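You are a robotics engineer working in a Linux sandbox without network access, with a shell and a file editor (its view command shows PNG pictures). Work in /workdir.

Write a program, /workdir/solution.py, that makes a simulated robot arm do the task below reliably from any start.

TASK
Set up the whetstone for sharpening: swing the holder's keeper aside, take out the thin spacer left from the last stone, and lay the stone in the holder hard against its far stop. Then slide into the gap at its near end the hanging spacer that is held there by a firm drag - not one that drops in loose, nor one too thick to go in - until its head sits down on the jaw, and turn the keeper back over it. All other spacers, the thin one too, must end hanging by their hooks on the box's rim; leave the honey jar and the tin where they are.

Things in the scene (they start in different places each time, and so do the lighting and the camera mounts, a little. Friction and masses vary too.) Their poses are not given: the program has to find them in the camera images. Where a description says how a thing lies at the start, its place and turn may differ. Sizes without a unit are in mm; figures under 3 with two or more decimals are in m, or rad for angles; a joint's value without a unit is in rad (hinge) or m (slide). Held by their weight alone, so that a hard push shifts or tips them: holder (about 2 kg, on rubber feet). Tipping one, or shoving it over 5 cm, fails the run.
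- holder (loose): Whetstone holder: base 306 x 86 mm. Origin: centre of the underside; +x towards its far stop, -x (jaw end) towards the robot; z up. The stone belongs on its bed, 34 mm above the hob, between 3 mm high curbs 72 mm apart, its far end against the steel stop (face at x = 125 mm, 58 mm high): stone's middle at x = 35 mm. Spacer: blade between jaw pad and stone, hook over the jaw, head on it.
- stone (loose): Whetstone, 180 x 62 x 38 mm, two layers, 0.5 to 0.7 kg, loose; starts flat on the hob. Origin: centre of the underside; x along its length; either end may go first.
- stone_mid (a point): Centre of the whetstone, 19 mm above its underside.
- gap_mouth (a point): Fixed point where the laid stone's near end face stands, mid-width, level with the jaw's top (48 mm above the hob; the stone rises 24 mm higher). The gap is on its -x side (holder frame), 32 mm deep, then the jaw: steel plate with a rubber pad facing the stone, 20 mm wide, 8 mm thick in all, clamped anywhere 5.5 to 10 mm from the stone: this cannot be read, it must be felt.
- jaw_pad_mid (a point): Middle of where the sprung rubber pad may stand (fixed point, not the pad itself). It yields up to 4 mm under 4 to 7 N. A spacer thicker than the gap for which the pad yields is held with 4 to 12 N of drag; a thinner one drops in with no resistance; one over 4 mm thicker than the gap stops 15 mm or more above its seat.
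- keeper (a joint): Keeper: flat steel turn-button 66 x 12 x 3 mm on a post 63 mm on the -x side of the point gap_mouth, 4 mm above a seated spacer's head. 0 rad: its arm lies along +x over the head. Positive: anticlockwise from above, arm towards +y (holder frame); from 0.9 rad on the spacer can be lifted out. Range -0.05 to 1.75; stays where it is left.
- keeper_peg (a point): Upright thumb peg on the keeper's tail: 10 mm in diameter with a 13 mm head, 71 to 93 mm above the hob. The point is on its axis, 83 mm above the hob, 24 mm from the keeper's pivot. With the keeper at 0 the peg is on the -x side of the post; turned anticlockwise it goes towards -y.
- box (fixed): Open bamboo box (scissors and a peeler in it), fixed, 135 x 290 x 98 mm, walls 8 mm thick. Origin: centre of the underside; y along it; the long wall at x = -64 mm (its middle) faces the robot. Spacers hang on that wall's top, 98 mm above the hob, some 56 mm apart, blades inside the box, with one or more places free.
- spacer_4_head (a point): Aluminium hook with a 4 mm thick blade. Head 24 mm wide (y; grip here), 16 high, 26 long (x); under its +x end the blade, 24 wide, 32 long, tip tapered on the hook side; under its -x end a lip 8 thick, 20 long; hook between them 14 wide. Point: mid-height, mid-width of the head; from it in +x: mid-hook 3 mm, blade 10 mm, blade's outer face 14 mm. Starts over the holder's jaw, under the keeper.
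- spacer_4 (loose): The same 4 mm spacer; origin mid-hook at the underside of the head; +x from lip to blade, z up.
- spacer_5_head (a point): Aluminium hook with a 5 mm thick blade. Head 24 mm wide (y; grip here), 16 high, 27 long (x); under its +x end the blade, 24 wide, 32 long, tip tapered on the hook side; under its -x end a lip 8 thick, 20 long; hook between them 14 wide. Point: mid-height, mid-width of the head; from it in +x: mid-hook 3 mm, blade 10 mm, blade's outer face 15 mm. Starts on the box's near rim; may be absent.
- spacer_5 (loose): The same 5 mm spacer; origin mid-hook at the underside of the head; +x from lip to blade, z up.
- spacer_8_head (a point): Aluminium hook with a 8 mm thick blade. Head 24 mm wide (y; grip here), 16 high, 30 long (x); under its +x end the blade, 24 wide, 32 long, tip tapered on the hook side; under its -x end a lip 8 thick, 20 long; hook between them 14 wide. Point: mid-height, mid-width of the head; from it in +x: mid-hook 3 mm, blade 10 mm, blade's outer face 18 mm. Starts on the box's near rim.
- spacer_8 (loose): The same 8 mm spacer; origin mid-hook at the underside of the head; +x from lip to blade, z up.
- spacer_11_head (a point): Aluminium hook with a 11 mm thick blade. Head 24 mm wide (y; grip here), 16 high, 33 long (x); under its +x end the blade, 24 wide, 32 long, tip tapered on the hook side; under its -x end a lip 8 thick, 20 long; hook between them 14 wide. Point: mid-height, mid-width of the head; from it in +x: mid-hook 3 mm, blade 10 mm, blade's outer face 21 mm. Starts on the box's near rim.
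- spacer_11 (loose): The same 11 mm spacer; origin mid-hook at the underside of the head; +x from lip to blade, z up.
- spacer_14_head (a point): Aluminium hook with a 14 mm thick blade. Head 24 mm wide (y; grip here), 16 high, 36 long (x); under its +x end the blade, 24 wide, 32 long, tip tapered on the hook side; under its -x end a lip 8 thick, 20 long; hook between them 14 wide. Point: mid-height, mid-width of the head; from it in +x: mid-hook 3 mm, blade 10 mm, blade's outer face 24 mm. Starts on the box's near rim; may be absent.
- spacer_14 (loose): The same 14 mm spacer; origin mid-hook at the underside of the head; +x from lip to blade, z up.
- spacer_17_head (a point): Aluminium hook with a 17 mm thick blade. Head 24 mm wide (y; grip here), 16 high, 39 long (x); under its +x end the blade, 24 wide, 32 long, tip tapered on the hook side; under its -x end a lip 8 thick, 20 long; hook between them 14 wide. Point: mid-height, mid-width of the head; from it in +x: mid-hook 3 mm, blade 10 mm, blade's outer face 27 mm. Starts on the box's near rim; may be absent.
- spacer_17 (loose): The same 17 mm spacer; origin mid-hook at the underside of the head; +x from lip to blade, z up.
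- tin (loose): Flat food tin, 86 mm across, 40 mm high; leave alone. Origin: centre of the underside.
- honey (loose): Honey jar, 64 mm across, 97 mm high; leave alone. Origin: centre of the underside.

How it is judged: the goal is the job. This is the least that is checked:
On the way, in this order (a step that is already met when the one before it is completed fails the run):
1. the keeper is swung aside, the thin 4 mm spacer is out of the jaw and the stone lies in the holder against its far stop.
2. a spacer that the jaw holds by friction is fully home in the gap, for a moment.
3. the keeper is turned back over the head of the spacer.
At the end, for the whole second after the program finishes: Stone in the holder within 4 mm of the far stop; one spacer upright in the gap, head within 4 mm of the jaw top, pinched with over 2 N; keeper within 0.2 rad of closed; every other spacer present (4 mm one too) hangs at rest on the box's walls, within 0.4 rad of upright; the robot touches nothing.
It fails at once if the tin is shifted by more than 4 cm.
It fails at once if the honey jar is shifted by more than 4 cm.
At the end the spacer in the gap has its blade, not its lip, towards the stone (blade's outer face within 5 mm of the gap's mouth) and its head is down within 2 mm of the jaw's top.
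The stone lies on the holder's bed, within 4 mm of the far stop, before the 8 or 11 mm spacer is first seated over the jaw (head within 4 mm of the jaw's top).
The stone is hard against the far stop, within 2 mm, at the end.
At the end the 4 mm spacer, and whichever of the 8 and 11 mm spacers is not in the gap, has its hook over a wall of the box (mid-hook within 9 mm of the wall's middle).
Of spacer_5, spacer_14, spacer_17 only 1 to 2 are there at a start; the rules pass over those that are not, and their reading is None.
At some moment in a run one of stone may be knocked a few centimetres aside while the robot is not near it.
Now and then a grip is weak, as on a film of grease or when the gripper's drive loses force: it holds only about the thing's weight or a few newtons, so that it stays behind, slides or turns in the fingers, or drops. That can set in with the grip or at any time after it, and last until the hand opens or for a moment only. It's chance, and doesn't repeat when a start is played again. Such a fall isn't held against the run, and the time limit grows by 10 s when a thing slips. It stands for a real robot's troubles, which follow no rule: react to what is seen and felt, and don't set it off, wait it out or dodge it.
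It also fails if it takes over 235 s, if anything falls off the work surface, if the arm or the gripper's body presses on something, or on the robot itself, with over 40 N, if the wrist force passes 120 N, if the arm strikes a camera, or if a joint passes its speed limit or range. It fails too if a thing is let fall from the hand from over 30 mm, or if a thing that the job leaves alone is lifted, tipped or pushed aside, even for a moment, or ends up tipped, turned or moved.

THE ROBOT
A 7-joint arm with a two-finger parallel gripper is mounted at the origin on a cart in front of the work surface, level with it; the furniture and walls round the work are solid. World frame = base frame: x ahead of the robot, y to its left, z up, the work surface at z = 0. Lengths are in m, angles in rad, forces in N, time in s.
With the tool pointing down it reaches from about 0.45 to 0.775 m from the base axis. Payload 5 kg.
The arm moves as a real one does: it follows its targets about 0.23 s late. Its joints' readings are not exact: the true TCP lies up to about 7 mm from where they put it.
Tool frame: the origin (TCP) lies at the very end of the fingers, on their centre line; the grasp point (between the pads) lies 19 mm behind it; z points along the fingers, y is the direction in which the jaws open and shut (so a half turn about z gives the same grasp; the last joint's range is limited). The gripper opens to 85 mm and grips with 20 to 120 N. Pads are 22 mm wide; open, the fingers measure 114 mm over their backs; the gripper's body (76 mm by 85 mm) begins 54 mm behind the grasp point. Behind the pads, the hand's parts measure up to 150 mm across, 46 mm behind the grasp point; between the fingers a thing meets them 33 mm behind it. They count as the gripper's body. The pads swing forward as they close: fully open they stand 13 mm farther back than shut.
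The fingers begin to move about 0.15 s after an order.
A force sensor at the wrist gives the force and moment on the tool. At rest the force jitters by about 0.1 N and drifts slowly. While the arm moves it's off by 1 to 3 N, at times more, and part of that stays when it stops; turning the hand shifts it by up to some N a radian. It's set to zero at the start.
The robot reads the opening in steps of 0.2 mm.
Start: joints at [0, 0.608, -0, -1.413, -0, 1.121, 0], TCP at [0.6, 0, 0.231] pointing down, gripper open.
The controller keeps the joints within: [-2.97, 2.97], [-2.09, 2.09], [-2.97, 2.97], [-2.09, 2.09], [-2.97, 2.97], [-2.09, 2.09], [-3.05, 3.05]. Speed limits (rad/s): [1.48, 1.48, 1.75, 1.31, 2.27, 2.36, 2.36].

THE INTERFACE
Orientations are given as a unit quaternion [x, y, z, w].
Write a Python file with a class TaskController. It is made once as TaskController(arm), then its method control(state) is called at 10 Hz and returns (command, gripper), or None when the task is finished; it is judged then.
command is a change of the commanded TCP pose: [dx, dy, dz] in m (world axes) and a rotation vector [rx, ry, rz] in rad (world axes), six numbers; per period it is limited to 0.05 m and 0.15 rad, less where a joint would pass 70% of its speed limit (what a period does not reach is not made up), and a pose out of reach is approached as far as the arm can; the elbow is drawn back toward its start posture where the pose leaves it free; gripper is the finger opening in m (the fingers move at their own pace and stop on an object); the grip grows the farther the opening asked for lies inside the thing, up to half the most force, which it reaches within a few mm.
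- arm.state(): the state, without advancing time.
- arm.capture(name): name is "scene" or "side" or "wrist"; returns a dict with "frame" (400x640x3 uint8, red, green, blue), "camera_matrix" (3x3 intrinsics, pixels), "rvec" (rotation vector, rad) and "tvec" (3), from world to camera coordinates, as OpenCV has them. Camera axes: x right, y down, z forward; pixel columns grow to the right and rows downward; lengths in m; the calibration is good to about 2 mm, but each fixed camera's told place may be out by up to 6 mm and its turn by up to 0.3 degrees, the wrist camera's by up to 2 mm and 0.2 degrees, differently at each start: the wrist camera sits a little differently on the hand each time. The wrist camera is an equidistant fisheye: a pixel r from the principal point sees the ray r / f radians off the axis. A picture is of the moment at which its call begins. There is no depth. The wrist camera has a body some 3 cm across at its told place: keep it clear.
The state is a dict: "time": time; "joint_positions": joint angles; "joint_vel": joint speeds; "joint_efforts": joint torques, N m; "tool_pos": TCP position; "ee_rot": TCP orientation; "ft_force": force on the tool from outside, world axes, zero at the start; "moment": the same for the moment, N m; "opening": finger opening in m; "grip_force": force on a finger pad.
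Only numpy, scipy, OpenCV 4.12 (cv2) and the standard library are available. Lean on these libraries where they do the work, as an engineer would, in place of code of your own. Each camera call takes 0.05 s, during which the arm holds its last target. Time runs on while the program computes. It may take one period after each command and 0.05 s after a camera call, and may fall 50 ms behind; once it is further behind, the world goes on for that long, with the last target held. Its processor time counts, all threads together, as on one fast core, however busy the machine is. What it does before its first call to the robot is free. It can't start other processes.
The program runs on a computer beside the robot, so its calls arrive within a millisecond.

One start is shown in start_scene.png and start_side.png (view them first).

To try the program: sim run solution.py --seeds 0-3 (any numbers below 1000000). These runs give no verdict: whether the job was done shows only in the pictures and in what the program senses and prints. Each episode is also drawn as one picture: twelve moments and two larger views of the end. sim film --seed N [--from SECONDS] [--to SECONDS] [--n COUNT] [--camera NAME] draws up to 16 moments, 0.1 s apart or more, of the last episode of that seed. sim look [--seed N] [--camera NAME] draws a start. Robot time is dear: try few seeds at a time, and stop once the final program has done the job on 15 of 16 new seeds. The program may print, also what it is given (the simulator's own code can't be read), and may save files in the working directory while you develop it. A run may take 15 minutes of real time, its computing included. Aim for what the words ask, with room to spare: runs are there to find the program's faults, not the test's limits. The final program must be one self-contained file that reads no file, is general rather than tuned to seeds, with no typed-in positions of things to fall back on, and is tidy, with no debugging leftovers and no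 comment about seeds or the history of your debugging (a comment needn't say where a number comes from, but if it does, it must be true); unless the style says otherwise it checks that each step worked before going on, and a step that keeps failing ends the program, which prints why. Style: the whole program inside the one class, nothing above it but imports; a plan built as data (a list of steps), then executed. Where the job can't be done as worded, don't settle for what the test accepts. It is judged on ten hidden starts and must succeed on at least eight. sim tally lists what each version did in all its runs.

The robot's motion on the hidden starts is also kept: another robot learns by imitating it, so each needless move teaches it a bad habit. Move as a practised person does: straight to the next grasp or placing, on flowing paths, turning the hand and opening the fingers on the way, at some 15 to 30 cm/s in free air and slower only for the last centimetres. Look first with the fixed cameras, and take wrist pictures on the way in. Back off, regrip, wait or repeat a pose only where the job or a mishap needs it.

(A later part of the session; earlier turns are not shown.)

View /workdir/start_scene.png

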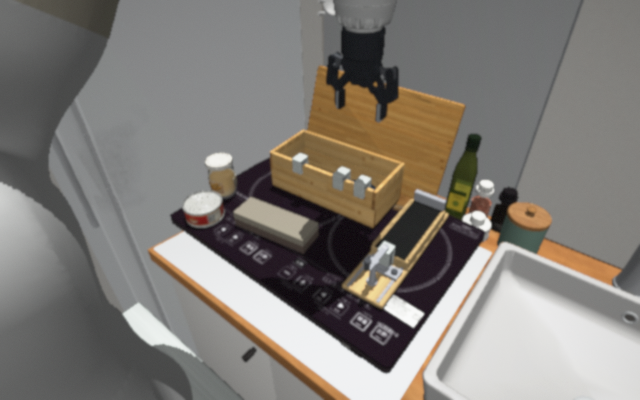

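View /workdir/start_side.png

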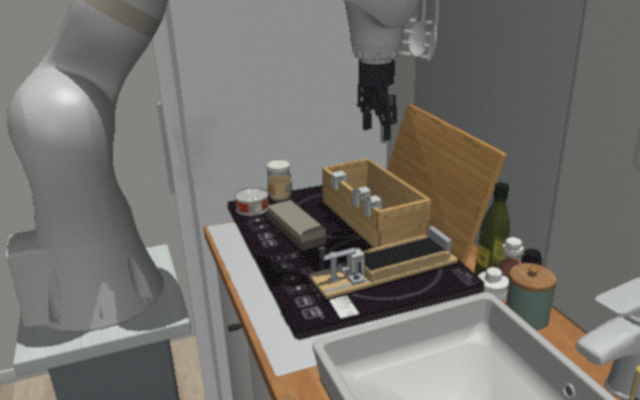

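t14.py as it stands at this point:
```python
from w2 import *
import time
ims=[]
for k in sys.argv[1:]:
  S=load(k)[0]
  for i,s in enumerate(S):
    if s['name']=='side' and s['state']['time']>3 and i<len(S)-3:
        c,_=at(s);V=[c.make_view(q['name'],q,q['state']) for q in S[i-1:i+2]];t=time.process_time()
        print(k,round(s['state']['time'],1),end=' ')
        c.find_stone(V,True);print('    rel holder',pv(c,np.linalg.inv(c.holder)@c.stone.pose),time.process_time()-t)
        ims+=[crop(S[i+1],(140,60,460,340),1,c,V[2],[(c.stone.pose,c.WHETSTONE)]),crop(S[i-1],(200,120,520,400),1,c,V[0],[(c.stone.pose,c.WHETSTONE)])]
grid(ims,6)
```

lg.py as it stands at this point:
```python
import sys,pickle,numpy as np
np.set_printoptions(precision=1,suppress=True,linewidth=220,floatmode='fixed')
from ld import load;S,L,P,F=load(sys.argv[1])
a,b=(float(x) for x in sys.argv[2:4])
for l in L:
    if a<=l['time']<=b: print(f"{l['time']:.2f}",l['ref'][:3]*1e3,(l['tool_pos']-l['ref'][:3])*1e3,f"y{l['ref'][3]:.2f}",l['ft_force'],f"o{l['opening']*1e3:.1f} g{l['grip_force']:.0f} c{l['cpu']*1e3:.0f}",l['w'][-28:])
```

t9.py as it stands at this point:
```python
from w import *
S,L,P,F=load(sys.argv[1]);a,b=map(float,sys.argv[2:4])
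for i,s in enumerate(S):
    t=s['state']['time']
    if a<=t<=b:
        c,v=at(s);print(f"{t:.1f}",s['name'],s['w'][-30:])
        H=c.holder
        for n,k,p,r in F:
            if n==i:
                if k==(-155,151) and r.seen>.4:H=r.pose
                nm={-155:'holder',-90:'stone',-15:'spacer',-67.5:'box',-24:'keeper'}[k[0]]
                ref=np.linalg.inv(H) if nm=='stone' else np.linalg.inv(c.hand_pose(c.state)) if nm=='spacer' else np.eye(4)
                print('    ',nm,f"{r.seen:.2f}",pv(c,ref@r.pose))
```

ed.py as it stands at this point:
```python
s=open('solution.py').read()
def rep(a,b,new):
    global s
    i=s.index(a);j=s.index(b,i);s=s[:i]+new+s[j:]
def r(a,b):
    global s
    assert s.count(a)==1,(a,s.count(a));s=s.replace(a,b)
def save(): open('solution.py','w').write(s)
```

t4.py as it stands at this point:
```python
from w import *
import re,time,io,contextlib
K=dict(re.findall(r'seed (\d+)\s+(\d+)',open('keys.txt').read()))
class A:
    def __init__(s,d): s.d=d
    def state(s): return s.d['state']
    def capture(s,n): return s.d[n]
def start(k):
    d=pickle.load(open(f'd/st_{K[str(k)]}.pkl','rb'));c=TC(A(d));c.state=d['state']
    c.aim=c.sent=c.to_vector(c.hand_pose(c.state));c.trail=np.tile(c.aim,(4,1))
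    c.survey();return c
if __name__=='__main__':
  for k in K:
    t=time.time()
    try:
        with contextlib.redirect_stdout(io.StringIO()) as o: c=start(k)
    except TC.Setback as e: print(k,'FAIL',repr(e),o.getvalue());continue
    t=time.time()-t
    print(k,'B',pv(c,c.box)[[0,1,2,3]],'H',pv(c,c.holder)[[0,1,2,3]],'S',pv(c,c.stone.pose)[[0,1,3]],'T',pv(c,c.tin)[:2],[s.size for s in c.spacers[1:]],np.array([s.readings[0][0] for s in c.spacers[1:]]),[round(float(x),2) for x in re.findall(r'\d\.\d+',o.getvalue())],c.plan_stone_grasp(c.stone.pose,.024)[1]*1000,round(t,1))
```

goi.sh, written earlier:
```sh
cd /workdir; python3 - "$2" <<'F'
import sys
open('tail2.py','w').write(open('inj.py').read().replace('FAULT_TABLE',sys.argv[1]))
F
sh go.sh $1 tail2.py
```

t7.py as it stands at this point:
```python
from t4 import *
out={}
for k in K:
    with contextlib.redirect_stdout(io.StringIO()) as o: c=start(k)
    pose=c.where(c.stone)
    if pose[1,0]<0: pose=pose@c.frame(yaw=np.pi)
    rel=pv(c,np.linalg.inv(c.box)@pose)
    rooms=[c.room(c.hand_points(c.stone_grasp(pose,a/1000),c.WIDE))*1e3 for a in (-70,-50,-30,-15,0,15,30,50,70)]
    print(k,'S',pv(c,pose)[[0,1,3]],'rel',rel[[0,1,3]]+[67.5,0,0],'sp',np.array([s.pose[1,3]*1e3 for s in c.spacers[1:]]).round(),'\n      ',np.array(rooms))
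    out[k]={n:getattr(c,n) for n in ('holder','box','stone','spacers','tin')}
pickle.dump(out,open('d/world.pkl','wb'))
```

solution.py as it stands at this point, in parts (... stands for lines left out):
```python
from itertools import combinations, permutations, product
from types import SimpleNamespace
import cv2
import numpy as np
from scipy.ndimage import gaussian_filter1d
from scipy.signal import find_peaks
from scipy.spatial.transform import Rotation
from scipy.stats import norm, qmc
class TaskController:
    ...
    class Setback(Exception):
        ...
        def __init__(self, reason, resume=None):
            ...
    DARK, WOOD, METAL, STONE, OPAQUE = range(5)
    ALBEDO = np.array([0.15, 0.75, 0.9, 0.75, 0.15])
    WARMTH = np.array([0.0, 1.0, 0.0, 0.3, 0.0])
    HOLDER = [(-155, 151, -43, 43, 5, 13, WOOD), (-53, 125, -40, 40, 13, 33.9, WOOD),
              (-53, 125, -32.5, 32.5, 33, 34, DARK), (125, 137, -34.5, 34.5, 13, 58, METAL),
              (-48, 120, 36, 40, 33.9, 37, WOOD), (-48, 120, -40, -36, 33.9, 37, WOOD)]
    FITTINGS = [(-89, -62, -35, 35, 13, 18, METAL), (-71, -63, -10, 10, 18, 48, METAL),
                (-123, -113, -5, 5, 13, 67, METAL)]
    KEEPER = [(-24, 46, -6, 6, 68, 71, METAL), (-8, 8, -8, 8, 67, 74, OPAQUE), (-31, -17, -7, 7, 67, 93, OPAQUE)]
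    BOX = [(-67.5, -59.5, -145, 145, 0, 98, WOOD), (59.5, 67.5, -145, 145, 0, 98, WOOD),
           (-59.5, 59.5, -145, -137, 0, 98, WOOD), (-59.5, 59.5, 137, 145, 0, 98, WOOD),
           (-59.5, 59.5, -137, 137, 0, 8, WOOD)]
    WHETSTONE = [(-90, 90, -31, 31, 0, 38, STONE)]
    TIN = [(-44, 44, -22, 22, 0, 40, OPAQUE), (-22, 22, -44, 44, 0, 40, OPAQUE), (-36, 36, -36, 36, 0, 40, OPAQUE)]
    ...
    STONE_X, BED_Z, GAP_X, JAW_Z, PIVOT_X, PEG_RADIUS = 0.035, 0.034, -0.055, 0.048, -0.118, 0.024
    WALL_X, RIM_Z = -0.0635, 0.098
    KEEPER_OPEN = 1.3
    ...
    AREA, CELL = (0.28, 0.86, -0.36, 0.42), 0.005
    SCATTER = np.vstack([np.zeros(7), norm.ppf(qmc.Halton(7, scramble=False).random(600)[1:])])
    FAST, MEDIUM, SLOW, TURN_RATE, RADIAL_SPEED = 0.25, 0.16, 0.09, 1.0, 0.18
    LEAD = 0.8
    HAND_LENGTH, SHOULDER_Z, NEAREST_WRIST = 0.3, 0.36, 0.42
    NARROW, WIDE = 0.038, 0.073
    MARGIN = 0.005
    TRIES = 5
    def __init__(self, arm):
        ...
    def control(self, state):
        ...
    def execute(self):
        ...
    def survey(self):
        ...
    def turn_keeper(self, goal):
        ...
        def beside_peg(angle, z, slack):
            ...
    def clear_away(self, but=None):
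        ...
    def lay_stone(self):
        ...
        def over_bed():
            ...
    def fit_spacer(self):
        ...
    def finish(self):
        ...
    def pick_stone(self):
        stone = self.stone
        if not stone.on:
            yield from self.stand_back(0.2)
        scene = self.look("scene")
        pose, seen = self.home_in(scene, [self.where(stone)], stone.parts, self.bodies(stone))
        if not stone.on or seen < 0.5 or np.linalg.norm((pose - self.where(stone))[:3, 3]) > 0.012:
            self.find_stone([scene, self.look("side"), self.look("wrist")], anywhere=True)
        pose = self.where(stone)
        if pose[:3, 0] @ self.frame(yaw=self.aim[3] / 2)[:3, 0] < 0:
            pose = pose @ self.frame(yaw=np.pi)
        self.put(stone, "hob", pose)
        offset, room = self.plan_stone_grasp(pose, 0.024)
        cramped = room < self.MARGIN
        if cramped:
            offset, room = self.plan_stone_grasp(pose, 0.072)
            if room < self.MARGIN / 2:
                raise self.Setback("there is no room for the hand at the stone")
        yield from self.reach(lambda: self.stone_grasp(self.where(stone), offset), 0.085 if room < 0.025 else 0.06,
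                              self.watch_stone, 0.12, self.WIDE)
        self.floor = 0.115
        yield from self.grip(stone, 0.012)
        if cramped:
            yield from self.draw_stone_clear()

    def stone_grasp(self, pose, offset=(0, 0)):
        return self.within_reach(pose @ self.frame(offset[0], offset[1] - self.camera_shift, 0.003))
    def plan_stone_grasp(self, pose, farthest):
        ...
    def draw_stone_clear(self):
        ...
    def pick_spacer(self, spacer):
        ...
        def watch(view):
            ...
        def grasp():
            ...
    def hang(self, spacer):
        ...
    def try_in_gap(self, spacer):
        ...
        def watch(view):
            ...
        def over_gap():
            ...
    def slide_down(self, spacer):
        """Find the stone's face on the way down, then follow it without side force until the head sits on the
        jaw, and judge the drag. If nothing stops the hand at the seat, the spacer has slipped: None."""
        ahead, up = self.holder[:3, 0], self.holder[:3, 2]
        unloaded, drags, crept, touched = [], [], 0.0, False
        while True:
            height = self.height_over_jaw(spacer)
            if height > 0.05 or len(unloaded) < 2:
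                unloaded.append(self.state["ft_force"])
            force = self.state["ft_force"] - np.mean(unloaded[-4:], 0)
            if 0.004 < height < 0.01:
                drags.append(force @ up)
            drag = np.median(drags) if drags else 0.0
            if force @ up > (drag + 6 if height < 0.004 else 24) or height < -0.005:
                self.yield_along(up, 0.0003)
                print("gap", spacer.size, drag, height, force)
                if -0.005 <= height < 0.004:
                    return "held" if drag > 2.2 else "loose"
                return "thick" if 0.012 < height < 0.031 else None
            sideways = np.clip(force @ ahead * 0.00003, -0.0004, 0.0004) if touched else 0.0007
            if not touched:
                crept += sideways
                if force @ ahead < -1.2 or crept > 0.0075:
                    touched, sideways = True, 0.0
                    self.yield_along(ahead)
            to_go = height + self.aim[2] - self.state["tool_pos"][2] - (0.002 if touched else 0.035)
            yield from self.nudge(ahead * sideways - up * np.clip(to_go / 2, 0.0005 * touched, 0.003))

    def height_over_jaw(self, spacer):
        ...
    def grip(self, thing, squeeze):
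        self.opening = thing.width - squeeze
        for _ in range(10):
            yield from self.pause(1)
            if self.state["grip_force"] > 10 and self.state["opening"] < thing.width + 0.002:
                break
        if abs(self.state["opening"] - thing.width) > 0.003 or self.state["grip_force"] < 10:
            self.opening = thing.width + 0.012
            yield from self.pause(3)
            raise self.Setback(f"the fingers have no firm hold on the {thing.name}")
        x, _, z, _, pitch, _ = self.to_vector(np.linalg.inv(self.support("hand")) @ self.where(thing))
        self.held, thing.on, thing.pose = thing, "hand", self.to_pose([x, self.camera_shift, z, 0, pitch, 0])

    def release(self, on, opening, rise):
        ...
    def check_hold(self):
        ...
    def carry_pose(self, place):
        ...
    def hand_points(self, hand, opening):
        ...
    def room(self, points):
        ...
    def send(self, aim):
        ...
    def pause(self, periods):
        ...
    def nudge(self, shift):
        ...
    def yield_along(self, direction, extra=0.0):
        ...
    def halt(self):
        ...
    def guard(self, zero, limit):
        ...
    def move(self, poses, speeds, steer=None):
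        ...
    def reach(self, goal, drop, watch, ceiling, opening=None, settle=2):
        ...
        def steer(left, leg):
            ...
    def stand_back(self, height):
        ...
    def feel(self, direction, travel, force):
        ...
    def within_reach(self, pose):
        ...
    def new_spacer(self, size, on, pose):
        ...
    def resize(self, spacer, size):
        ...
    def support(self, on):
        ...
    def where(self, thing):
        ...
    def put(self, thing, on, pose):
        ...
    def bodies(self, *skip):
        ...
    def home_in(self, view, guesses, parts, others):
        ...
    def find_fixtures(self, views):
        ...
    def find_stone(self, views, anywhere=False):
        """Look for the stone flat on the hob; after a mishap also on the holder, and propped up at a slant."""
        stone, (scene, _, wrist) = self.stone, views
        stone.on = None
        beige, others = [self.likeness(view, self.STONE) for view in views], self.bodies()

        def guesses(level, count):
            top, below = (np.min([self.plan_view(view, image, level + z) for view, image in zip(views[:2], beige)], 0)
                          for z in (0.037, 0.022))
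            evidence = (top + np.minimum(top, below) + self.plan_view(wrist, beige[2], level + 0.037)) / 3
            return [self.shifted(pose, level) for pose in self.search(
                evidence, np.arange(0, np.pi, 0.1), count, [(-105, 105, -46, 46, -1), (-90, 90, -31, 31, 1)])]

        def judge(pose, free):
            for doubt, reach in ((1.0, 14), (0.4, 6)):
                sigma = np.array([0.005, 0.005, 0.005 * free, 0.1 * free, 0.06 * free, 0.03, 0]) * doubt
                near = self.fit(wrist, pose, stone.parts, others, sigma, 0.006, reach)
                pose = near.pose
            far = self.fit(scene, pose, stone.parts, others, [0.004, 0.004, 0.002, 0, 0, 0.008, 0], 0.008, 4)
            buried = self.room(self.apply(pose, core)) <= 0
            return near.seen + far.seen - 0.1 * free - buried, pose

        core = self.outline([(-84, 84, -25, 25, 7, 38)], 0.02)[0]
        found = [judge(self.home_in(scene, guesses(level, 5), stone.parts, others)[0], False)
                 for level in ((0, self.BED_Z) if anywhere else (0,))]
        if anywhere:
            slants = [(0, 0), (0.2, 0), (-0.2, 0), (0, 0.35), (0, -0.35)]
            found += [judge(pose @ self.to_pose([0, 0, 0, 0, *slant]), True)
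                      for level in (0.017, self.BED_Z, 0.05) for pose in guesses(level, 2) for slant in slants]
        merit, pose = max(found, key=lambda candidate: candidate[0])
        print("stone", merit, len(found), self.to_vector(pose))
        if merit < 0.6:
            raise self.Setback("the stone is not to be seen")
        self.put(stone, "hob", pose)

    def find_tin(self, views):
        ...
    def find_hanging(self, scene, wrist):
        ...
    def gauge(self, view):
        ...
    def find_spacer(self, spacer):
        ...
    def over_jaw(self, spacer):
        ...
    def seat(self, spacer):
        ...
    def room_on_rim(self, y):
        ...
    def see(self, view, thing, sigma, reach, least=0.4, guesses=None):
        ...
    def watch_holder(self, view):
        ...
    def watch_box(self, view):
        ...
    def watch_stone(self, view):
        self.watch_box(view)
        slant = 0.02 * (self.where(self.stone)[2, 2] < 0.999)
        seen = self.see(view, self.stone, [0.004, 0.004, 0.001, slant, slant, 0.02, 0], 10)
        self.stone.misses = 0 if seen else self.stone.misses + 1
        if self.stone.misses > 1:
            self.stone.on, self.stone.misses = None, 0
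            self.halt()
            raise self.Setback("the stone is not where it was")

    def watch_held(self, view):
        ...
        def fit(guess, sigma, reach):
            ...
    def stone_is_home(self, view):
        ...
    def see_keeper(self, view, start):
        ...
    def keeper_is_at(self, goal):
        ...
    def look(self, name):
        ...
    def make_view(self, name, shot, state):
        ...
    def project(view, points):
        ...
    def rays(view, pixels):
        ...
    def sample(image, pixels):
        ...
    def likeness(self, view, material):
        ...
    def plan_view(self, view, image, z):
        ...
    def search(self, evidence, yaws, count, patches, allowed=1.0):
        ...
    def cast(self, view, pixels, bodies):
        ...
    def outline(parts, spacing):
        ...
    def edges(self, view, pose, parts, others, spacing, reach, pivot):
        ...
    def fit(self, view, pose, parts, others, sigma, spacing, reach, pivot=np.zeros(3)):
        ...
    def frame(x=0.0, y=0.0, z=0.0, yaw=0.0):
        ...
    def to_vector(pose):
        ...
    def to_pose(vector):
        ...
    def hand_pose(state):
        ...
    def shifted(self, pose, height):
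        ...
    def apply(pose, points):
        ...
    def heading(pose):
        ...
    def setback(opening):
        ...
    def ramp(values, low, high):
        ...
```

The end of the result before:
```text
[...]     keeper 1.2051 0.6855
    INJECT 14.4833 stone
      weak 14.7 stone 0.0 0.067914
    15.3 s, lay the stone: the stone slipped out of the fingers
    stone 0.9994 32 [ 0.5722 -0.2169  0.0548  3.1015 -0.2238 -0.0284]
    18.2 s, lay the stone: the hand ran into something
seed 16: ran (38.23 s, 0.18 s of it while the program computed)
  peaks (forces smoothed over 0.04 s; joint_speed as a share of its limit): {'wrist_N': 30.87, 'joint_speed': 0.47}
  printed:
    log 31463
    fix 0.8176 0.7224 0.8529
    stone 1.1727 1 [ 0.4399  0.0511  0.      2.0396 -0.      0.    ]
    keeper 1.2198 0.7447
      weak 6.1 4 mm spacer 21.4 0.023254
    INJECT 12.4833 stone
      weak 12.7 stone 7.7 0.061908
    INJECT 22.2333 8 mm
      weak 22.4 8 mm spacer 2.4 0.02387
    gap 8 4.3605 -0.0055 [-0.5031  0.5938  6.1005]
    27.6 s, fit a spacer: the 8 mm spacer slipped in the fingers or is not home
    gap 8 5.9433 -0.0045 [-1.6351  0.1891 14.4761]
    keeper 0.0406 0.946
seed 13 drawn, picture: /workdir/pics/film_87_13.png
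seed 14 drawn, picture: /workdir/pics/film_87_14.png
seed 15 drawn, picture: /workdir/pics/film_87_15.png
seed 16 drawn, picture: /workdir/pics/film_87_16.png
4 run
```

```bash
cd /workdir && python3 t14.py 31126;  python3 lg.py 31126 16 20 | cut -c1-140; python3 t9.py 31126 16.5 20| grep -v "spacer\|box"; python3 t9.py 31463 27.4 31; python3 lg.py 31463 27.4 33.5 | cut -c1-140; sim film --seed 15 --from 14.5 --to 19.9 --n 8 --camera side
```

View /workdir/pics/film_87_15.png

```text
31126 16.2 1.01 [   24.5   -25.2    55.8 -3059.5  -221.1   -46.1]
0.8 [   35.8     4.7    34.8 -3042.9     0.     -0. ]
0.78 [   27.      0.8    40.6 -3039.2   -40.1    76.7]
0.62 [   20.1   -26.7    53.7 -3016.7   -36.2   -35.1]
0.56 [   28.3     0.6    43.4 -3055.5    52.6    83. ]
0.52 [   32.4   -25.7    51.3 -2977.4   134.4   -30.2]
stone 1.0108277930174747 32 [ 0.6 -0.2  0.1  3.1 -0.2 -0. ]
    rel holder [  24.5  -25.2   55.8 -175.3  -12.7   -2.6] 2.264291701
16.03 [ 583.7 -195.8  200.0] [  0.4  -0.0 -19.7] y-0.13 [-0.3 -0.7  0.9] o73.0 g0 c0 /pick_stone/stand_back/pause
16.13 [ 584.3 -202.2  179.1] [-0.2  6.4 11.3] y-0.11 [-0.0  0.0  0.7] o73.0 g0 c2061 _stone/pick_stone/reach/move
16.93 [ 584.7 -209.3  156.7] [-0.9 13.2 45.5] y-0.08 [-0.7  0.2  1.3] o73.0 g0 c149 _stone/pick_stone/reach/move
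17.08 [ 585.2 -216.4  134.2] [-1.1 17.8 58.7] y-0.06 [-0.6  0.5  1.5] o73.0 g0 c0 _stone/pick_stone/reach/move
17.18 [ 585.6 -221.9  116.2] [-0.7 19.6 64.6] y-0.04 [-1.0  1.4  1.6] o73.0 g0 c0 _stone/pick_stone/reach/move
17.28 [ 583.8 -222.0  107.8] [ 2.0 14.1 55.2] y-0.04 [-1.3  0.2  0.3] o73.0 g0 c132 _stone/pick_stone/reach/move
17.43 [ 581.9 -221.6   99.5] [ 4.3  5.9 37.4] y-0.04 [ 0.1 -0.3 -0.7] o73.0 g0 c1 _stone/pick_stone/reach/move
17.53 [ 580.0 -221.3   91.2] [ 5.6  2.1 31.8] y-0.04 [ 0.6 -0.5 -0.8] o73.0 g0 c0 _stone/pick_stone/reach/move
17.63 [ 579.2 -220.3   82.6] [ 5.3 -0.8 29.1] y-0.04 [ 0.5 -0.2  0.2] o73.0 g0 c93 _stone/pick_stone/reach/move
17.78 [ 577.3 -220.0   74.4] [ 4.8 -1.5 25.3] y-0.04 [ 0.2 -0.2  0.2] o73.0 g0 c0 _stone/pick_stone/reach/move
17.88 [ 575.5 -219.6   66.1] [ 5.3 -1.5 26.4] y-0.04 [-0.3  0.1  0.4] o73.0 g0 c1 _stone/pick_stone/reach/move
17.98 [ 573.8 -215.6   57.8] [ 5.6 -5.1 27.1] y-0.05 [-0.2  0.2  1.0] o73.0 g0 c72 _stone/pick_stone/reach/move
18.13 [ 573.8 -215.6   57.8] [ 3.6 -4.3 16.5] y-0.05 [ 0.1 -0.7  0.2] o73.0 g0 c0 stone/pick_stone/reach/pause
18.23 [ 576.3 -218.7   85.0] [  0.0   0.0 -16.7] y-0.05 [ 3.4 -2.4 23.5] o73.0 g11 c49 _stone/pick_stone/reach/move
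18.38 [ 576.3 -218.7   99.7] [ -0.3   1.3 -35.3] y-0.05 [ 8.9 -1.7 21.7] o73.0 g11 c0 _stone/pick_stone/reach/move
18.48 [ 576.3 -218.7  114.4] [ -1.1   1.1 -45.0] y-0.05 [ 0.1  0.0 -1.1] o73.0 g0 c0 _stone/pick_stone/reach/move
18.58 [ 586.5 -217.7  114.1] [-10.8  -0.4 -34.0] y-0.05 [-0.6 -0.3 -1.3] o73.0 g0 c0 _stone/pick_stone/reach/move
18.68 [ 584.1 -217.2  106.2] [ -7.3  -1.2 -13.1] y-0.05 [ 0.3 -0.0  1.2] o73.0 g0 c80 _stone/pick_stone/reach/move
18.83 [ 582.3 -216.9   98.1] [-2.2 -1.4  8.8] y-0.05 [-0.3  0.1  1.1] o73.0 g0 c0 _stone/pick_stone/reach/move
18.93 [ 580.5 -216.6   90.1] [ 1.7 -1.3 19.4] y-0.05 [-0.3  0.0  1.3] o73.0 g0 c0 _stone/pick_stone/reach/move
19.03 [ 578.7 -217.7   81.8] [ 4.7  0.2 24.6] y-0.04 [ 0.4 -0.1  0.5] o73.0 g0 c93 _stone/pick_stone/reach/move
19.18 [ 576.9 -217.4   73.8] [ 5.2  0.4 23.9] y-0.04 [ 0.1 -0.3  0.8] o73.0 g0 c0 _stone/pick_stone/reach/move
19.28 [ 575.0 -217.1   65.8] [ 5.7  0.0 25.5] y-0.04 [-0.1  0.0  0.4] o73.0 g0 c0 _stone/pick_stone/reach/move
19.38 [ 573.4 -213.6   57.7] [ 5.8 -3.7 26.2] y-0.05 [0.4 0.1 0.4] o73.0 g0 c107 _stone/pick_stone/reach/move
19.53 [ 573.4 -213.6   57.7] [ 3.5 -3.7 16.0] y-0.05 [0.4 0.0 0.1] o73.0 g0 c0 stone/pick_stone/reach/pause
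19.63 [ 573.4 -213.6   57.7] [ 2.2 -2.7  9.7] y-0.05 [ 0.2 -0.1 -0.1] o73.0 g0 c0 stone/pick_stone/reach/pause
19.73 [ 573.4 -213.6   57.7] [ 1.6 -1.9  5.9] y-0.05 [-1.0 -3.4 62.6] o73.0 g31 c0 _stone/pick_stone/grip/pause
19.83 [ 573.4 -213.6   57.7] [ 1.7 -1.4  4.9] y-0.05 [ -5.3  -5.7 101.9] o73.0 g51 c0 _stone/pick_stone/grip/pause
16.9 wrist ay_stone/pick_stone/reach/move
     stone 0.63 [ 24.2 -26.2  56.    4.7  13.    1.7]
17.3 wrist ay_stone/pick_stone/reach/move
     stone 0.50 [ 24.4 -26.6  55.9   4.7  13.1   1.8]
17.6 wrist ay_stone/pick_stone/reach/move
     stone 0.51 [ 25.3 -25.8  55.7   4.5  13.    1.7]
18.0 wrist ay_stone/pick_stone/reach/move
     stone 0.50 [ 25.1 -22.   55.7   4.3  12.9   1.5]
18.2 scene y_stone/pick_stone/reach/pause
     stone 0.48 [ 27.1 -21.3  55.3   4.9  12.8   1.6]
     stone 0.51 [ 26.9 -21.1  55.3   4.9  12.8   1.6]
18.7 wrist ay_stone/pick_stone/reach/move
     stone 0.52 [ 24.5 -22.   55.8   4.3  12.7   1.4]
19.0 wrist ay_stone/pick_stone/reach/move
     stone 0.53 [ 24.7 -23.3  55.6   4.5  12.4   1.5]
19.4 wrist ay_stone/pick_stone/reach/move
     stone 0.52 [ 24.5 -20.1  55.6   4.3  12.2   1.3]
27.6 wrist er/try_in_gap/stand_back/pause
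     spacer 0.60 [ -3.3   0.9 -52.4   0.    0.    0. ]
     spacer 0.59 [ -3.3   0.9 -48.4   0.    0.    0. ]
     spacer 0.49 [ -3.3   1.  -44.4   0.    0.    0. ]
     spacer 0.71 [ -3.6   1.  -36.2   0.    0.    0. ]
     spacer 0.67 [ -3.2   1.  -34.8   0.    0.2   0. ]
     spacer 0.70 [ -2.8   1.  -33.9  -0.    0.2   0. ]
     spacer 0.66 [ -2.6   1.  -33.   -0.1   0.2   0. ]
27.6 wrist er/try_in_gap/stand_back/pause
     holder 0.95 [ 528.1 -133.3    0.7   -2.4    0.    -0. ]
     spacer 0.66 [ -3.3   1.  -39.    0.1   0.    0. ]
28.0 wrist _spacer/pick_spacer/reach/move
     holder 0.88 [ 528.6 -133.2    0.6   -2.3    0.    -0. ]
     spacer 0.66 [ -1.4   1.  -33.7   0.2   0.    0. ]
28.9 wrist t_spacer/try_in_gap/reach/move
     holder 0.79 [ 528.6 -133.3    0.6   -2.4    0.    -0. ]
     stone 0.89 [35.2  0.  32.6 -0.2  0.2  0.1]
     stone 0.90 [35.6  0.1 33.7 -0.2  0.   0. ]
     stone 0.86 [27.   0.2 33.5 -0.1  0.   0. ]
29.3 wrist t_spacer/try_in_gap/reach/move
     spacer 0.38 [ 0.2  0.8 -4.4  0.  -0.  -0. ]
     spacer 0.45 [ 1.3  0.8 -6.3 -0.  -5.3  0. ]
     spacer 0.43 [ 1.3  0.8 -6.4  0.  -5.  -0. ]
     holder 1.00 [ 528.6 -133.2    0.5   -2.3    0.    -0. ]
     stone 0.77 [35.3 -0.  32.7 -0.2  0.2  0.1]
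     stone 0.71 [35.7 -0.2 33.9 -0.2  0.   0. ]
     stone 0.53 [27.  -0.1 33.8 -0.2 -0.1  0. ]
27.48 [ 459.7 -131.7  110.0] [  0.4  -0.1 -19.7] y-0.04 [0.2 0.3 0.0] o38.0 g0 c0 /try_in_gap/stand_back/pause
27.58 [ 456.5 -131.6   94.2] [ 3.6 -0.2  6.1] y-0.04 [-0.0  0.1  1.1] o38.0 g0 c265 pacer/pick_spacer/reach/move
27.78 [ 456.5 -131.6   85.8] [ 3.3 -0.2 23.1] y-0.04 [ 0.2 -0.2  1.4] o38.0 g0 c0 pacer/pick_spacer/reach/move
27.88 [ 456.5 -131.6   77.5] [ 2.6 -0.1 28.1] y-0.04 [0.2 0.1 1.0] o38.0 g0 c0 pacer/pick_spacer/reach/move
27.98 [ 456.5 -131.5   69.0] [ 1.5 -0.2 29.5] y-0.04 [0.1 0.5 0.5] o38.0 g0 c69 pacer/pick_spacer/reach/move
28.13 [ 456.5 -131.5   69.0] [ 0.3 -0.1 17.1] y-0.04 [ 0.0 -0.3 -0.5] o38.0 g0 c0 acer/pick_spacer/reach/pause
28.23 [ 456.5 -131.5   69.0] [ 0.1 -0.1 10.2] y-0.04 [-0.4 -0.2 -0.3] o38.0 g0 c0 acer/pick_spacer/reach/pause
28.33 [ 456.5 -131.5   69.0] [ 0.0 -0.0  4.9] y-0.04 [0.1 0.2 0.5] o38.0 g0 c0 pacer/pick_spacer/grip/pause
28.43 [ 456.5 -131.5   69.0] [-0.0 -0.0  1.8] y-0.04 [-0.5  0.1 -0.2] o38.0 g0 c0 pacer/pick_spacer/grip/pause
28.53 [ 456.5 -131.5   69.0] [-0.0 -0.0  0.6] y-0.04 [-0.2 -0.0  0.1] o32.0 g0 c0 pacer/pick_spacer/grip/pause
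28.63 [ 456.5 -131.5   83.7] [ -0.0  -0.0 -14.4] y-0.04 [-1.0  0.2  3.5] o23.1 g39 c4 spacer/try_in_gap/reach/move
28.73 [ 456.5 -131.5   98.3] [ -0.1   0.0 -28.4] y-0.04 [ 0.0 -0.1 -1.2] o22.9 g38 c0 spacer/try_in_gap/reach/move
28.83 [ 456.5 -131.5  113.0] [ -0.1  -0.0 -39.1] y-0.04 [-0.1  0.2 -1.7] o22.9 g38 c1 spacer/try_in_gap/reach/move
28.93 [ 456.4 -131.2  123.8] [  0.1  -0.4 -41.6] y-0.04 [-0.2 -0.3 -2.0] o22.9 g38 c88 spacer/try_in_gap/reach/move
29.08 [ 456.4 -131.2  115.6] [  0.3  -0.4 -17.1] y-0.04 [-2.1  0.1 -1.5] o22.9 g38 c0 spacer/try_in_gap/reach/move
29.18 [ 456.4 -131.2  107.3] [ 0.4 -0.4  1.0] y-0.04 [-0.1  0.0  0.9] o22.9 g38 c0 spacer/try_in_gap/reach/move
29.28 [ 456.4 -131.2   99.0] [ 0.4 -0.2 15.1] y-0.04 [0.1 0.5 0.5] o22.9 g38 c144 spacer/try_in_gap/reach/move
29.43 [ 457.1 -131.2   96.0] [-0.5 -0.0 17.8] y-0.04 [-0.4  0.1  0.4] o22.9 g38 c0 /try_in_gap/slide_down/nudge
29.53 [ 457.8 -131.2   93.0] [-1.2  0.0 15.7] y-0.04 [-0.1 -0.1 -0.8] o22.9 g38 c1 /try_in_gap/slide_down/nudge
29.63 [ 458.5 -131.3   90.5] [-1.8  0.1 12.5] y-0.04 [-1.5  0.2 -0.4] o22.9 g39 c0 /try_in_gap/slide_down/nudge
29.73 [ 456.8 -131.2   87.5] [ 0.0  0.0 10.7] y-0.04 [-3.1  0.2  0.6] o22.9 g39 c0 /try_in_gap/slide_down/nudge
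29.83 [ 456.7 -131.2   84.5] [ 0.3  0.0 10.0] y-0.04 [-5.5  0.5  2.0] o22.9 g39 c0 /try_in_gap/slide_down/nudge
29.93 [ 456.6 -131.2   81.5] [ 0.3  0.0 10.0] y-0.04 [-4.0 -0.1  1.5] o22.9 g39 c0 /try_in_gap/slide_down/nudge
30.03 [ 456.5 -131.2   78.5] [ 0.2  0.0 10.0] y-0.04 [-2.5  0.1  0.8] o22.9 g39 c0 /try_in_gap/slide_down/nudge
30.13 [ 456.5 -131.2   75.5] [ 0.2 -0.0 10.1] y-0.04 [-1.8 -0.1  0.2] o22.9 g39 c0 /try_in_gap/slide_down/nudge
30.23 [ 456.5 -131.2   72.5] [ 0.1 -0.0 10.1] y-0.04 [-1.0 -0.2 -0.3] o22.9 g39 c0 /try_in_gap/slide_down/nudge
30.33 [ 456.5 -131.2   69.5] [ 0.1  0.0 10.1] y-0.04 [-0.3  0.1 -0.6] o22.9 g39 c1 /try_in_gap/slide_down/nudge
30.43 [ 456.5 -131.2   66.5] [ 0.0 -0.0 10.1] y-0.04 [-0.3  0.1 -0.5] o22.9 g39 c0 /try_in_gap/slide_down/nudge
30.53 [ 456.5 -131.2   63.5] [ 0.0 -0.0 10.1] y-0.04 [-0.4  0.2 -0.4] o22.9 g39 c0 /try_in_gap/slide_down/nudge
30.63 [ 456.5 -131.2   60.5] [-0.0 -0.0 10.1] y-0.04 [-0.3 -0.5 -0.5] o22.9 g39 c0 /try_in_gap/slide_down/nudge
30.73 [ 456.5 -131.2   57.7] [ 0.1 -0.0  9.9] y-0.04 [-2.0  0.1  7.9] o22.9 g39 c0 /try_in_gap/slide_down/nudge
30.83 [ 456.4 -131.2   56.4] [ 0.1 -0.1  8.4] y-0.04 [-2.4 -0.1  9.3] o22.9 g40 c0 /try_in_gap/slide_down/nudge
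30.93 [ 456.4 -131.2   55.7] [ 0.2 -0.1  6.2] y-0.04 [-2.4 -0.2  9.0] o22.9 g40 c0 /try_in_gap/slide_down/nudge
31.03 [ 456.4 -131.2   55.2] [ 0.2 -0.1  4.3] y-0.04 [-0.6 -0.1  5.7] o22.9 g39 c0 /try_in_gap/slide_down/nudge
31.13 [ 456.4 -131.2   54.7] [ 0.2 -0.0  2.9] y-0.04 [-0.4 -0.1  5.5] o22.9 g39 c0 /try_in_gap/slide_down/nudge
31.23 [ 456.4 -131.2   54.2] [ 0.1 -0.0  2.3] y-0.04 [-0.3 -0.1  5.4] o22.9 g39 c0 /try_in_gap/slide_down/nudge
31.33 [ 456.4 -131.2   53.7] [ 0.1 -0.0  2.0] y-0.04 [-0.3 -0.0  5.3] o22.9 g39 c0 /try_in_gap/slide_down/nudge
31.43 [ 456.4 -131.2   53.2] [ 0.1 -0.0  1.9] y-0.04 [-0.3 -0.1  5.5] o22.9 g39 c0 /try_in_gap/slide_down/nudge
31.53 [ 456.4 -131.2   52.7] [ 0.1 -0.0  1.8] y-0.04 [-0.1  0.0  5.5] o22.9 g39 c0 /try_in_gap/slide_down/nudge
31.63 [ 456.5 -131.2   52.2] [ 0.1 -0.0  1.8] y-0.04 [-0.2 -0.1  5.7] o22.9 g39 c0 /try_in_gap/slide_down/nudge
31.73 [ 456.5 -131.2   51.7] [ 0.1 -0.0  1.8] y-0.04 [-0.2 -0.0  5.5] o22.9 g39 c0 /try_in_gap/slide_down/nudge
31.83 [ 456.5 -131.2   51.2] [ 0.1 -0.0  1.8] y-0.04 [-0.3  0.1  5.5] o22.9 g39 c0 /try_in_gap/slide_down/nudge
31.93 [ 456.5 -131.2   50.7] [ 0.1 -0.0  1.8] y-0.04 [-0.3 -0.0  5.7] o22.9 g39 c0 /try_in_gap/slide_down/nudge
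32.03 [ 456.5 -131.2   50.2] [ 0.1 -0.0  1.8] y-0.04 [-0.2 -0.1  5.6] o22.9 g39 c0 /try_in_gap/slide_down/nudge
32.13 [ 456.5 -131.2   49.7] [ 0.1 -0.0  1.8] y-0.04 [-0.5 -0.0  5.7] o22.9 g39 c0 /try_in_gap/slide_down/nudge
32.23 [ 456.5 -131.2   49.2] [ 0.1 -0.0  1.8] y-0.04 [-0.5 -0.3  5.8] o22.9 g39 c0 /try_in_gap/slide_down/nudge
32.33 [ 456.5 -131.2   48.7] [ 0.1 -0.0  1.8] y-0.04 [-0.6 -0.1  5.6] o22.9 g39 c0 /try_in_gap/slide_down/nudge
32.43 [ 456.5 -131.2   48.2] [ 0.1 -0.0  1.8] y-0.04 [-0.7  0.1  5.5] o22.9 g39 c0 /try_in_gap/slide_down/nudge
32.53 [ 456.5 -131.2   47.7] [ 0.1 -0.0  1.8] y-0.04 [-0.6  0.0  5.7] o22.9 g39 c0 /try_in_gap/slide_down/nudge
32.63 [ 456.5 -131.2   47.2] [ 0.1 -0.0  1.8] y-0.04 [-0.7 -0.1  5.7] o22.9 g39 c0 /try_in_gap/slide_down/nudge
32.73 [ 456.5 -131.2   48.8] [ 0.1 -0.0 -0.3] y-0.04 [-2.3  0.2 14.2] o22.9 g40 c0 cer/try_in_gap/release/pause
32.83 [ 456.5 -131.2   48.8] [ 0.1 -0.1 -0.4] y-0.04 [-4.3  0.8 21.5] o22.9 g41 c0 cer/try_in_gap/release/pause
32.93 [ 456.5 -131.2   58.8] [  0.1  -0.0 -10.4] y-0.04 [-0.3 -0.1  0.2] o29.0 g0 c0 acer/try_in_gap/release/move
33.03 [ 456.5 -131.2   68.8] [ -0.0   0.0 -19.8] y-0.04 [-0.4  0.2 -0.2] o37.9 g0 c0 acer/try_in_gap/release/move
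33.13 [ 456.5 -131.2   83.8] [ -0.0   0.0 -31.9] y-0.04 [-0.2 -0.1 -0.4] o38.0 g0 c39 turn_keeper/reach/move
33.28 [ 455.3 -131.5   99.6] [  1.3   0.3 -39.6] y-0.03 [-0.1  0.0 -1.4] o38.0 g0 c2 turn_keeper/reach/move
33.38 [ 449.0 -133.0  112.0] [  7.5   1.7 -43.1] y0.04 [-0.1 -0.0 -0.9] o38.0 g0 c35 turn_keeper/reach/move
picture: /workdir/pics/part_6_15.png
```

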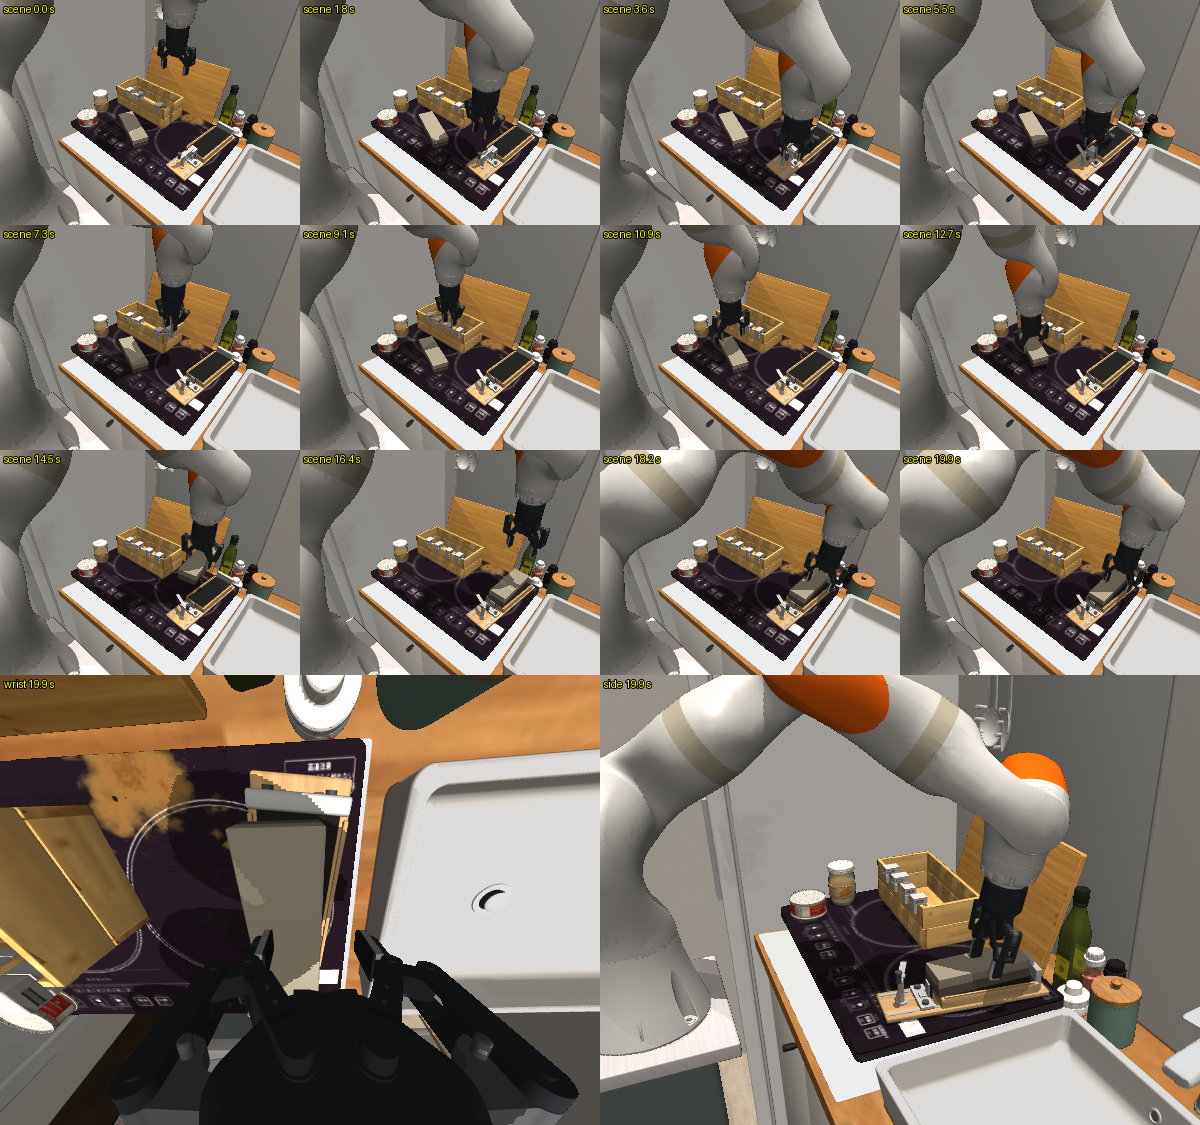

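```bash
cd /workdir && python3 - <<'E'
from ed import *
rep('''        def judge(pose, free):''','''        found = [judge(self.home_in''','''        def judge(pose, free):
            for doubt, reach in ((1.0, 14), (0.7, 10), (0.4, 6)):
                sigma = np.array([0.005, 0.005, 0.005 * free, 0.1 * free, 0.06 * free, 0.03, 0]) * doubt
                near = self.fit(wrist, pose, stone.parts, others, sigma, 0.006, reach)
                pose = near.pose
            far = self.fit(scene, pose, stone.parts, others, [0.004, 0.004, 0.002, 0, 0, 0.008, 0], 0.008, 4)
            covered = np.mean([self.sample(image, self.project(view, self.apply(pose, face)))
                               for view, image in zip(views, beige)])
            buried = self.room(self.apply(pose, core)) <= 0
            return near.seen + far.seen + 2 * covered - 0.1 * free - 2 * buried, pose

        face = np.stack(np.meshgrid(np.linspace(-0.086, 0.086, 16), np.linspace(-0.028, 0.028, 8), 0.038), -1)[:, :, 0]
        core = self.outline([(-84, 84, -25, 25, 7, 38)], 0.02)[0]
''')
r('''        yield from self.reach(lambda: self.stone_grasp(self.where(stone), offset), 0.085 if room < 0.025 else 0.06,
                              self.watch_stone, 0.12, self.WIDE)
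        self.floor = 0.115
        yield from self.grip(stone, 0.012)
''','''        try:
            yield from self.reach(lambda: self.stone_grasp(self.where(stone), offset), 0.085 if room < 0.025 else 0.06,
                                  self.watch_stone, 0.12, self.WIDE)
            self.floor = 0.115
            yield from self.grip(stone, 0.012)
        except self.Setback:
            stone.on = None
            raise
''')
r('''            self.stone.on, self.stone.misses = None, 0
''','''            self.stone.misses = 0
''')
r('''        self.opening = thing.width - squeeze
        for _ in range(10):
            yield from self.pause(1)
''','''        zero, was, self.opening = self.state["ft_force"], self.opening, thing.width - squeeze
        for _ in range(10):
            if np.linalg.norm(self.state["ft_force"] - zero) > 40:
                self.opening = was
                self.guard(zero, 0)
            yield from self.pause(1)
''')
r('or height < -0.005:','or height < -0.006:')
r('if -0.005 <= height','if -0.006 <= height')
save()
E
cat > dbg.sh <<'E'
sed 's/        merit, pose = max(found/        for m,p in sorted(found,key=lambda f:-f[0])[:4]: print(round(m,2),self.to_vector(np.linalg.inv(self.holder)@p)*1000)\n&/' solution.py > sol_dbg.py
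E
sh dbg.sh; python3 t14.py 31126 31053 30510
```

View /workdir/a.png

```text
31126 16.2 2.57 [   24.6     2.9    40.5 -3037.8  -112.6    11.5]
2.51 [   35.7     4.8    34.8 -3044.8     0.     -0. ]
2.5 [   26.2     1.1    41.4 -3036.9   -63.8    65.1]
2.38 [   26.8     8.2    38.3 -3104.9    13.4  -352.2]
stone 2.5730834218942413 32 [ 0.6 -0.2  0.   3.1 -0.1  0. ]
    rel holder [  24.6    2.9   40.5 -174.1   -6.5    0.7] 2.785192385
31053 15.2 3.09 [28.3  2.2 34.7 -2.3 -0.   0. ]
3.0 [27.9  2.4 35.  -2.7 11.8  2.7]
2.8 [  27.3   -3.7   37.4   -4.4   25.7 -186.5]
2.45 [  6.1  -3.1  40.4  -9.6  -3.7 -58.4]
stone 3.088929662972818 32 [ 0.6 -0.1  0.   0.1  0.   0. ]
    rel holder [28.3  2.2 34.7 -0.1 -0.   0. ] 2.9617860589999996
30510 13.9 3.2 [-157.5  242.    -0.5  817.7   -0.    -0. ]
3.1 [-157.5  241.5   -1.1  817.2   10.5   -8.5]
2.63 [-176.7  224.2    1.5  817.6   21.6   52.7]
2.59 [-159.1  237.7    6.1  799.3  139.   -80.5]
stone 3.2036795925687054 32 [0.4 0.1 0.  0.7 0.  0. ]
    rel holder [-157.5  242.    -0.5   46.9   -0.    -0. ] 3.213626613999999
```

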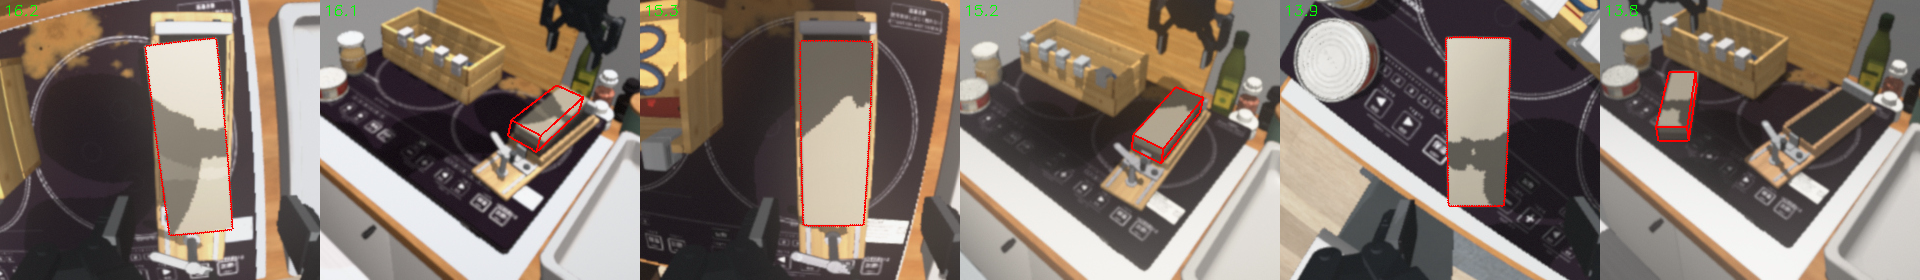

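```bash
cd /workdir && sed -i 's/if merit < 0.6:/if merit < 1.4:/' solution.py && python3 - <<'E'
from t4 import *
W=pickle.load(open('d/world.pkl','rb'))
for k in K:
    with contextlib.redirect_stdout(io.StringIO()) as o: c=start(k)
    print(k,re.findall(r'stone (\d\.\d\d)',o.getvalue())[0],round(np.linalg.norm((c.stone.pose-W[k]['stone'].pose)[:3,3])*1e3,1),end=' | ')
E
sh goi.sh 15,100,101,102 "{'31126':[('stone',1,21,1,.068)]}"
```

```text
0 3.01 0.1 | 1 2.95 0.1 | 2 3.68 0.0 | 3 2.81 0.3 | 4 3.22 0.1 | 5 3.01 0.1 | 6 3.07 0.3 | 7 3.26 0.0 | 8 2.71 0.2 | 9 3.35 0.0 | 10 3.22 0.2 | 11 3.58 0.2 | 12 3.19 0.0 | 13 3.07 0.0 | 14 2.98 0.1 | 15 3.01 0.2 | 16 2.87 0.3 | 17 3.32 0.0 | 18 2.74 0.3 | 19 2.75 0.2 | 20 3.31 0.2 | 21 3.35 0.0 | 22 3.05 0.3 | 23 3.13 0.6 | 24 2.99 0.5 | 25 3.05 0.3 | 26 3.37 0.1 | 27 2.83 0.5 | 28 3.22 0.2 | 29 2.92 0.4 | 30 3.12 0.3 | 31 2.78 0.1 | 32 3.27 0.1 | 33 3.15 3.1 | 34 3.07 0.1 | 35 2.90 0.1 | 36 3.30 0.1 | 37 3.10 0.2 | 38 2.95 0.3 | 39 2.78 0.4 | seed 15: ran (35.17 s, 0.97 s of it while the program computed)
  peaks (forces smoothed over 0.04 s; joint_speed as a share of its limit): {'wrist_N': 27.94, 'joint_speed': 0.39}
  printed:
    log 31126
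    fix 0.8355 0.7805 0.7388
    stone 3.0161 1 [ 0.456   0.0856  0.      1.1309 -0.      0.    ]
    keeper 1.2046 0.6839
    INJECT 14.45 stone
      weak 14.7 stone 0.0 0.067914
    15.3 s, lay the stone: the stone slipped out of the fingers
    stone 2.5581 32 [ 0.574  -0.1881  0.0399  3.1278 -0.106  -0.0046]
    gap 8 4.6934 0.0007 [-3.1317  1.0256 19.8661]
    keeper 0.0088 0.931
seed 100: ran (65.53 s, 0.28 s of it while the program computed)
  peaks (forces smoothed over 0.04 s; joint_speed as a share of its limit): {'wrist_N': 26.37, 'joint_speed': 0.45}
  printed:
    log 31349
    fix 0.8306 0.7553 0.8402
    stone 2.8429 1 [ 0.4673  0.0646  0.      1.3897 -0.      0.    ]
    keeper 1.2185 0.7084
    23.0 s, fit a spacer: the stone has left its place
    35.3 s, fit a spacer: the stone has left its place
    gap 8 -0.0619 -0.0005 [-1.4913  0.5269  9.5014]
    gap 11 6.2734 -0.0003 [-3.124   1.0696 19.6212]
    keeper 0.0318 0.8462
seed 101: ran (61.39 s, 0.99 s of it while the program computed)
  peaks (forces smoothed over 0.04 s; joint_speed as a share of its limit): {'wrist_N': 31.93, 'joint_speed': 0.5}
  printed:
    log 31673
    fix 0.8228 0.8275 0.8058
    stone 2.9666 1 [ 0.4252  0.0821  0.      1.7753 -0.      0.    ]
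    keeper 1.2364 0.7447
    slid 8.525 0.557 0.9127 [-0.0017  0.0001 -0.002   0.      0.0514  0.    ]
      weak 23.1 8 mm spacer 15.1 0.023562
    slid 23.225 0.6597 0.91 [-0.0011 -0.     -0.0045  0.0003  0.031   0.    ]
    gap 8 0.0106 -0.0014 [-1.9236  0.9882 12.2581]
      weak 32.2 11 mm spacer 23.4 0.023254
    34.9 s, fit a spacer: the stone has left its place
    39.2 s, lay the stone: the stone is not where it was
    stone 3.3113 32 [ 0.5365 -0.1918  0.034   0.0282  0.      0.    ]
      weak 53.8 11 mm spacer 11.8 0.023716
    gap 11 6.8121 0.0029 [-0.7323  0.9641 17.9526]
    keeper 0.0241 0.8929
seed 102: ran (11.42 s, 0.28 s of it while the program computed)
  peaks (forces smoothed over 0.04 s; joint_speed as a share of its limit): {'wrist_N': 8.42, 'joint_speed': 0.4}
  printed:
    log 30307
    fix 0.7524 0.7792 0.7537
    stone 3.3486 1 [ 0.5026  0.0624 -0.      1.7107  0.      0.    ]
    keeper 1.2743 0.7406
    slid 7.225 0.6512 0.9059 [-0.0014  0.001  -0.0016  0.0005  0.0565  0.    ]
    9.4 s, lay the stone: there is no room for the hand at the stone
    9.5 s, lay the stone: there is no room for the hand at the stone
    9.5 s, lay the stone: there is no room for the hand at the stone
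    9.6 s, lay the stone: there is no room for the hand at the stone
    9.6 s, lay the stone: there is no room for the hand at the stone
    Giving up: could not lay the stone.
seed 15 drawn, picture: /workdir/pics/film_91_15.png
seed 100 drawn, picture: /workdir/pics/film_91_100.png
seed 101 drawn, picture: /workdir/pics/film_91_101.png
seed 102 drawn, picture: /workdir/pics/film_91_102.png
4 run
```

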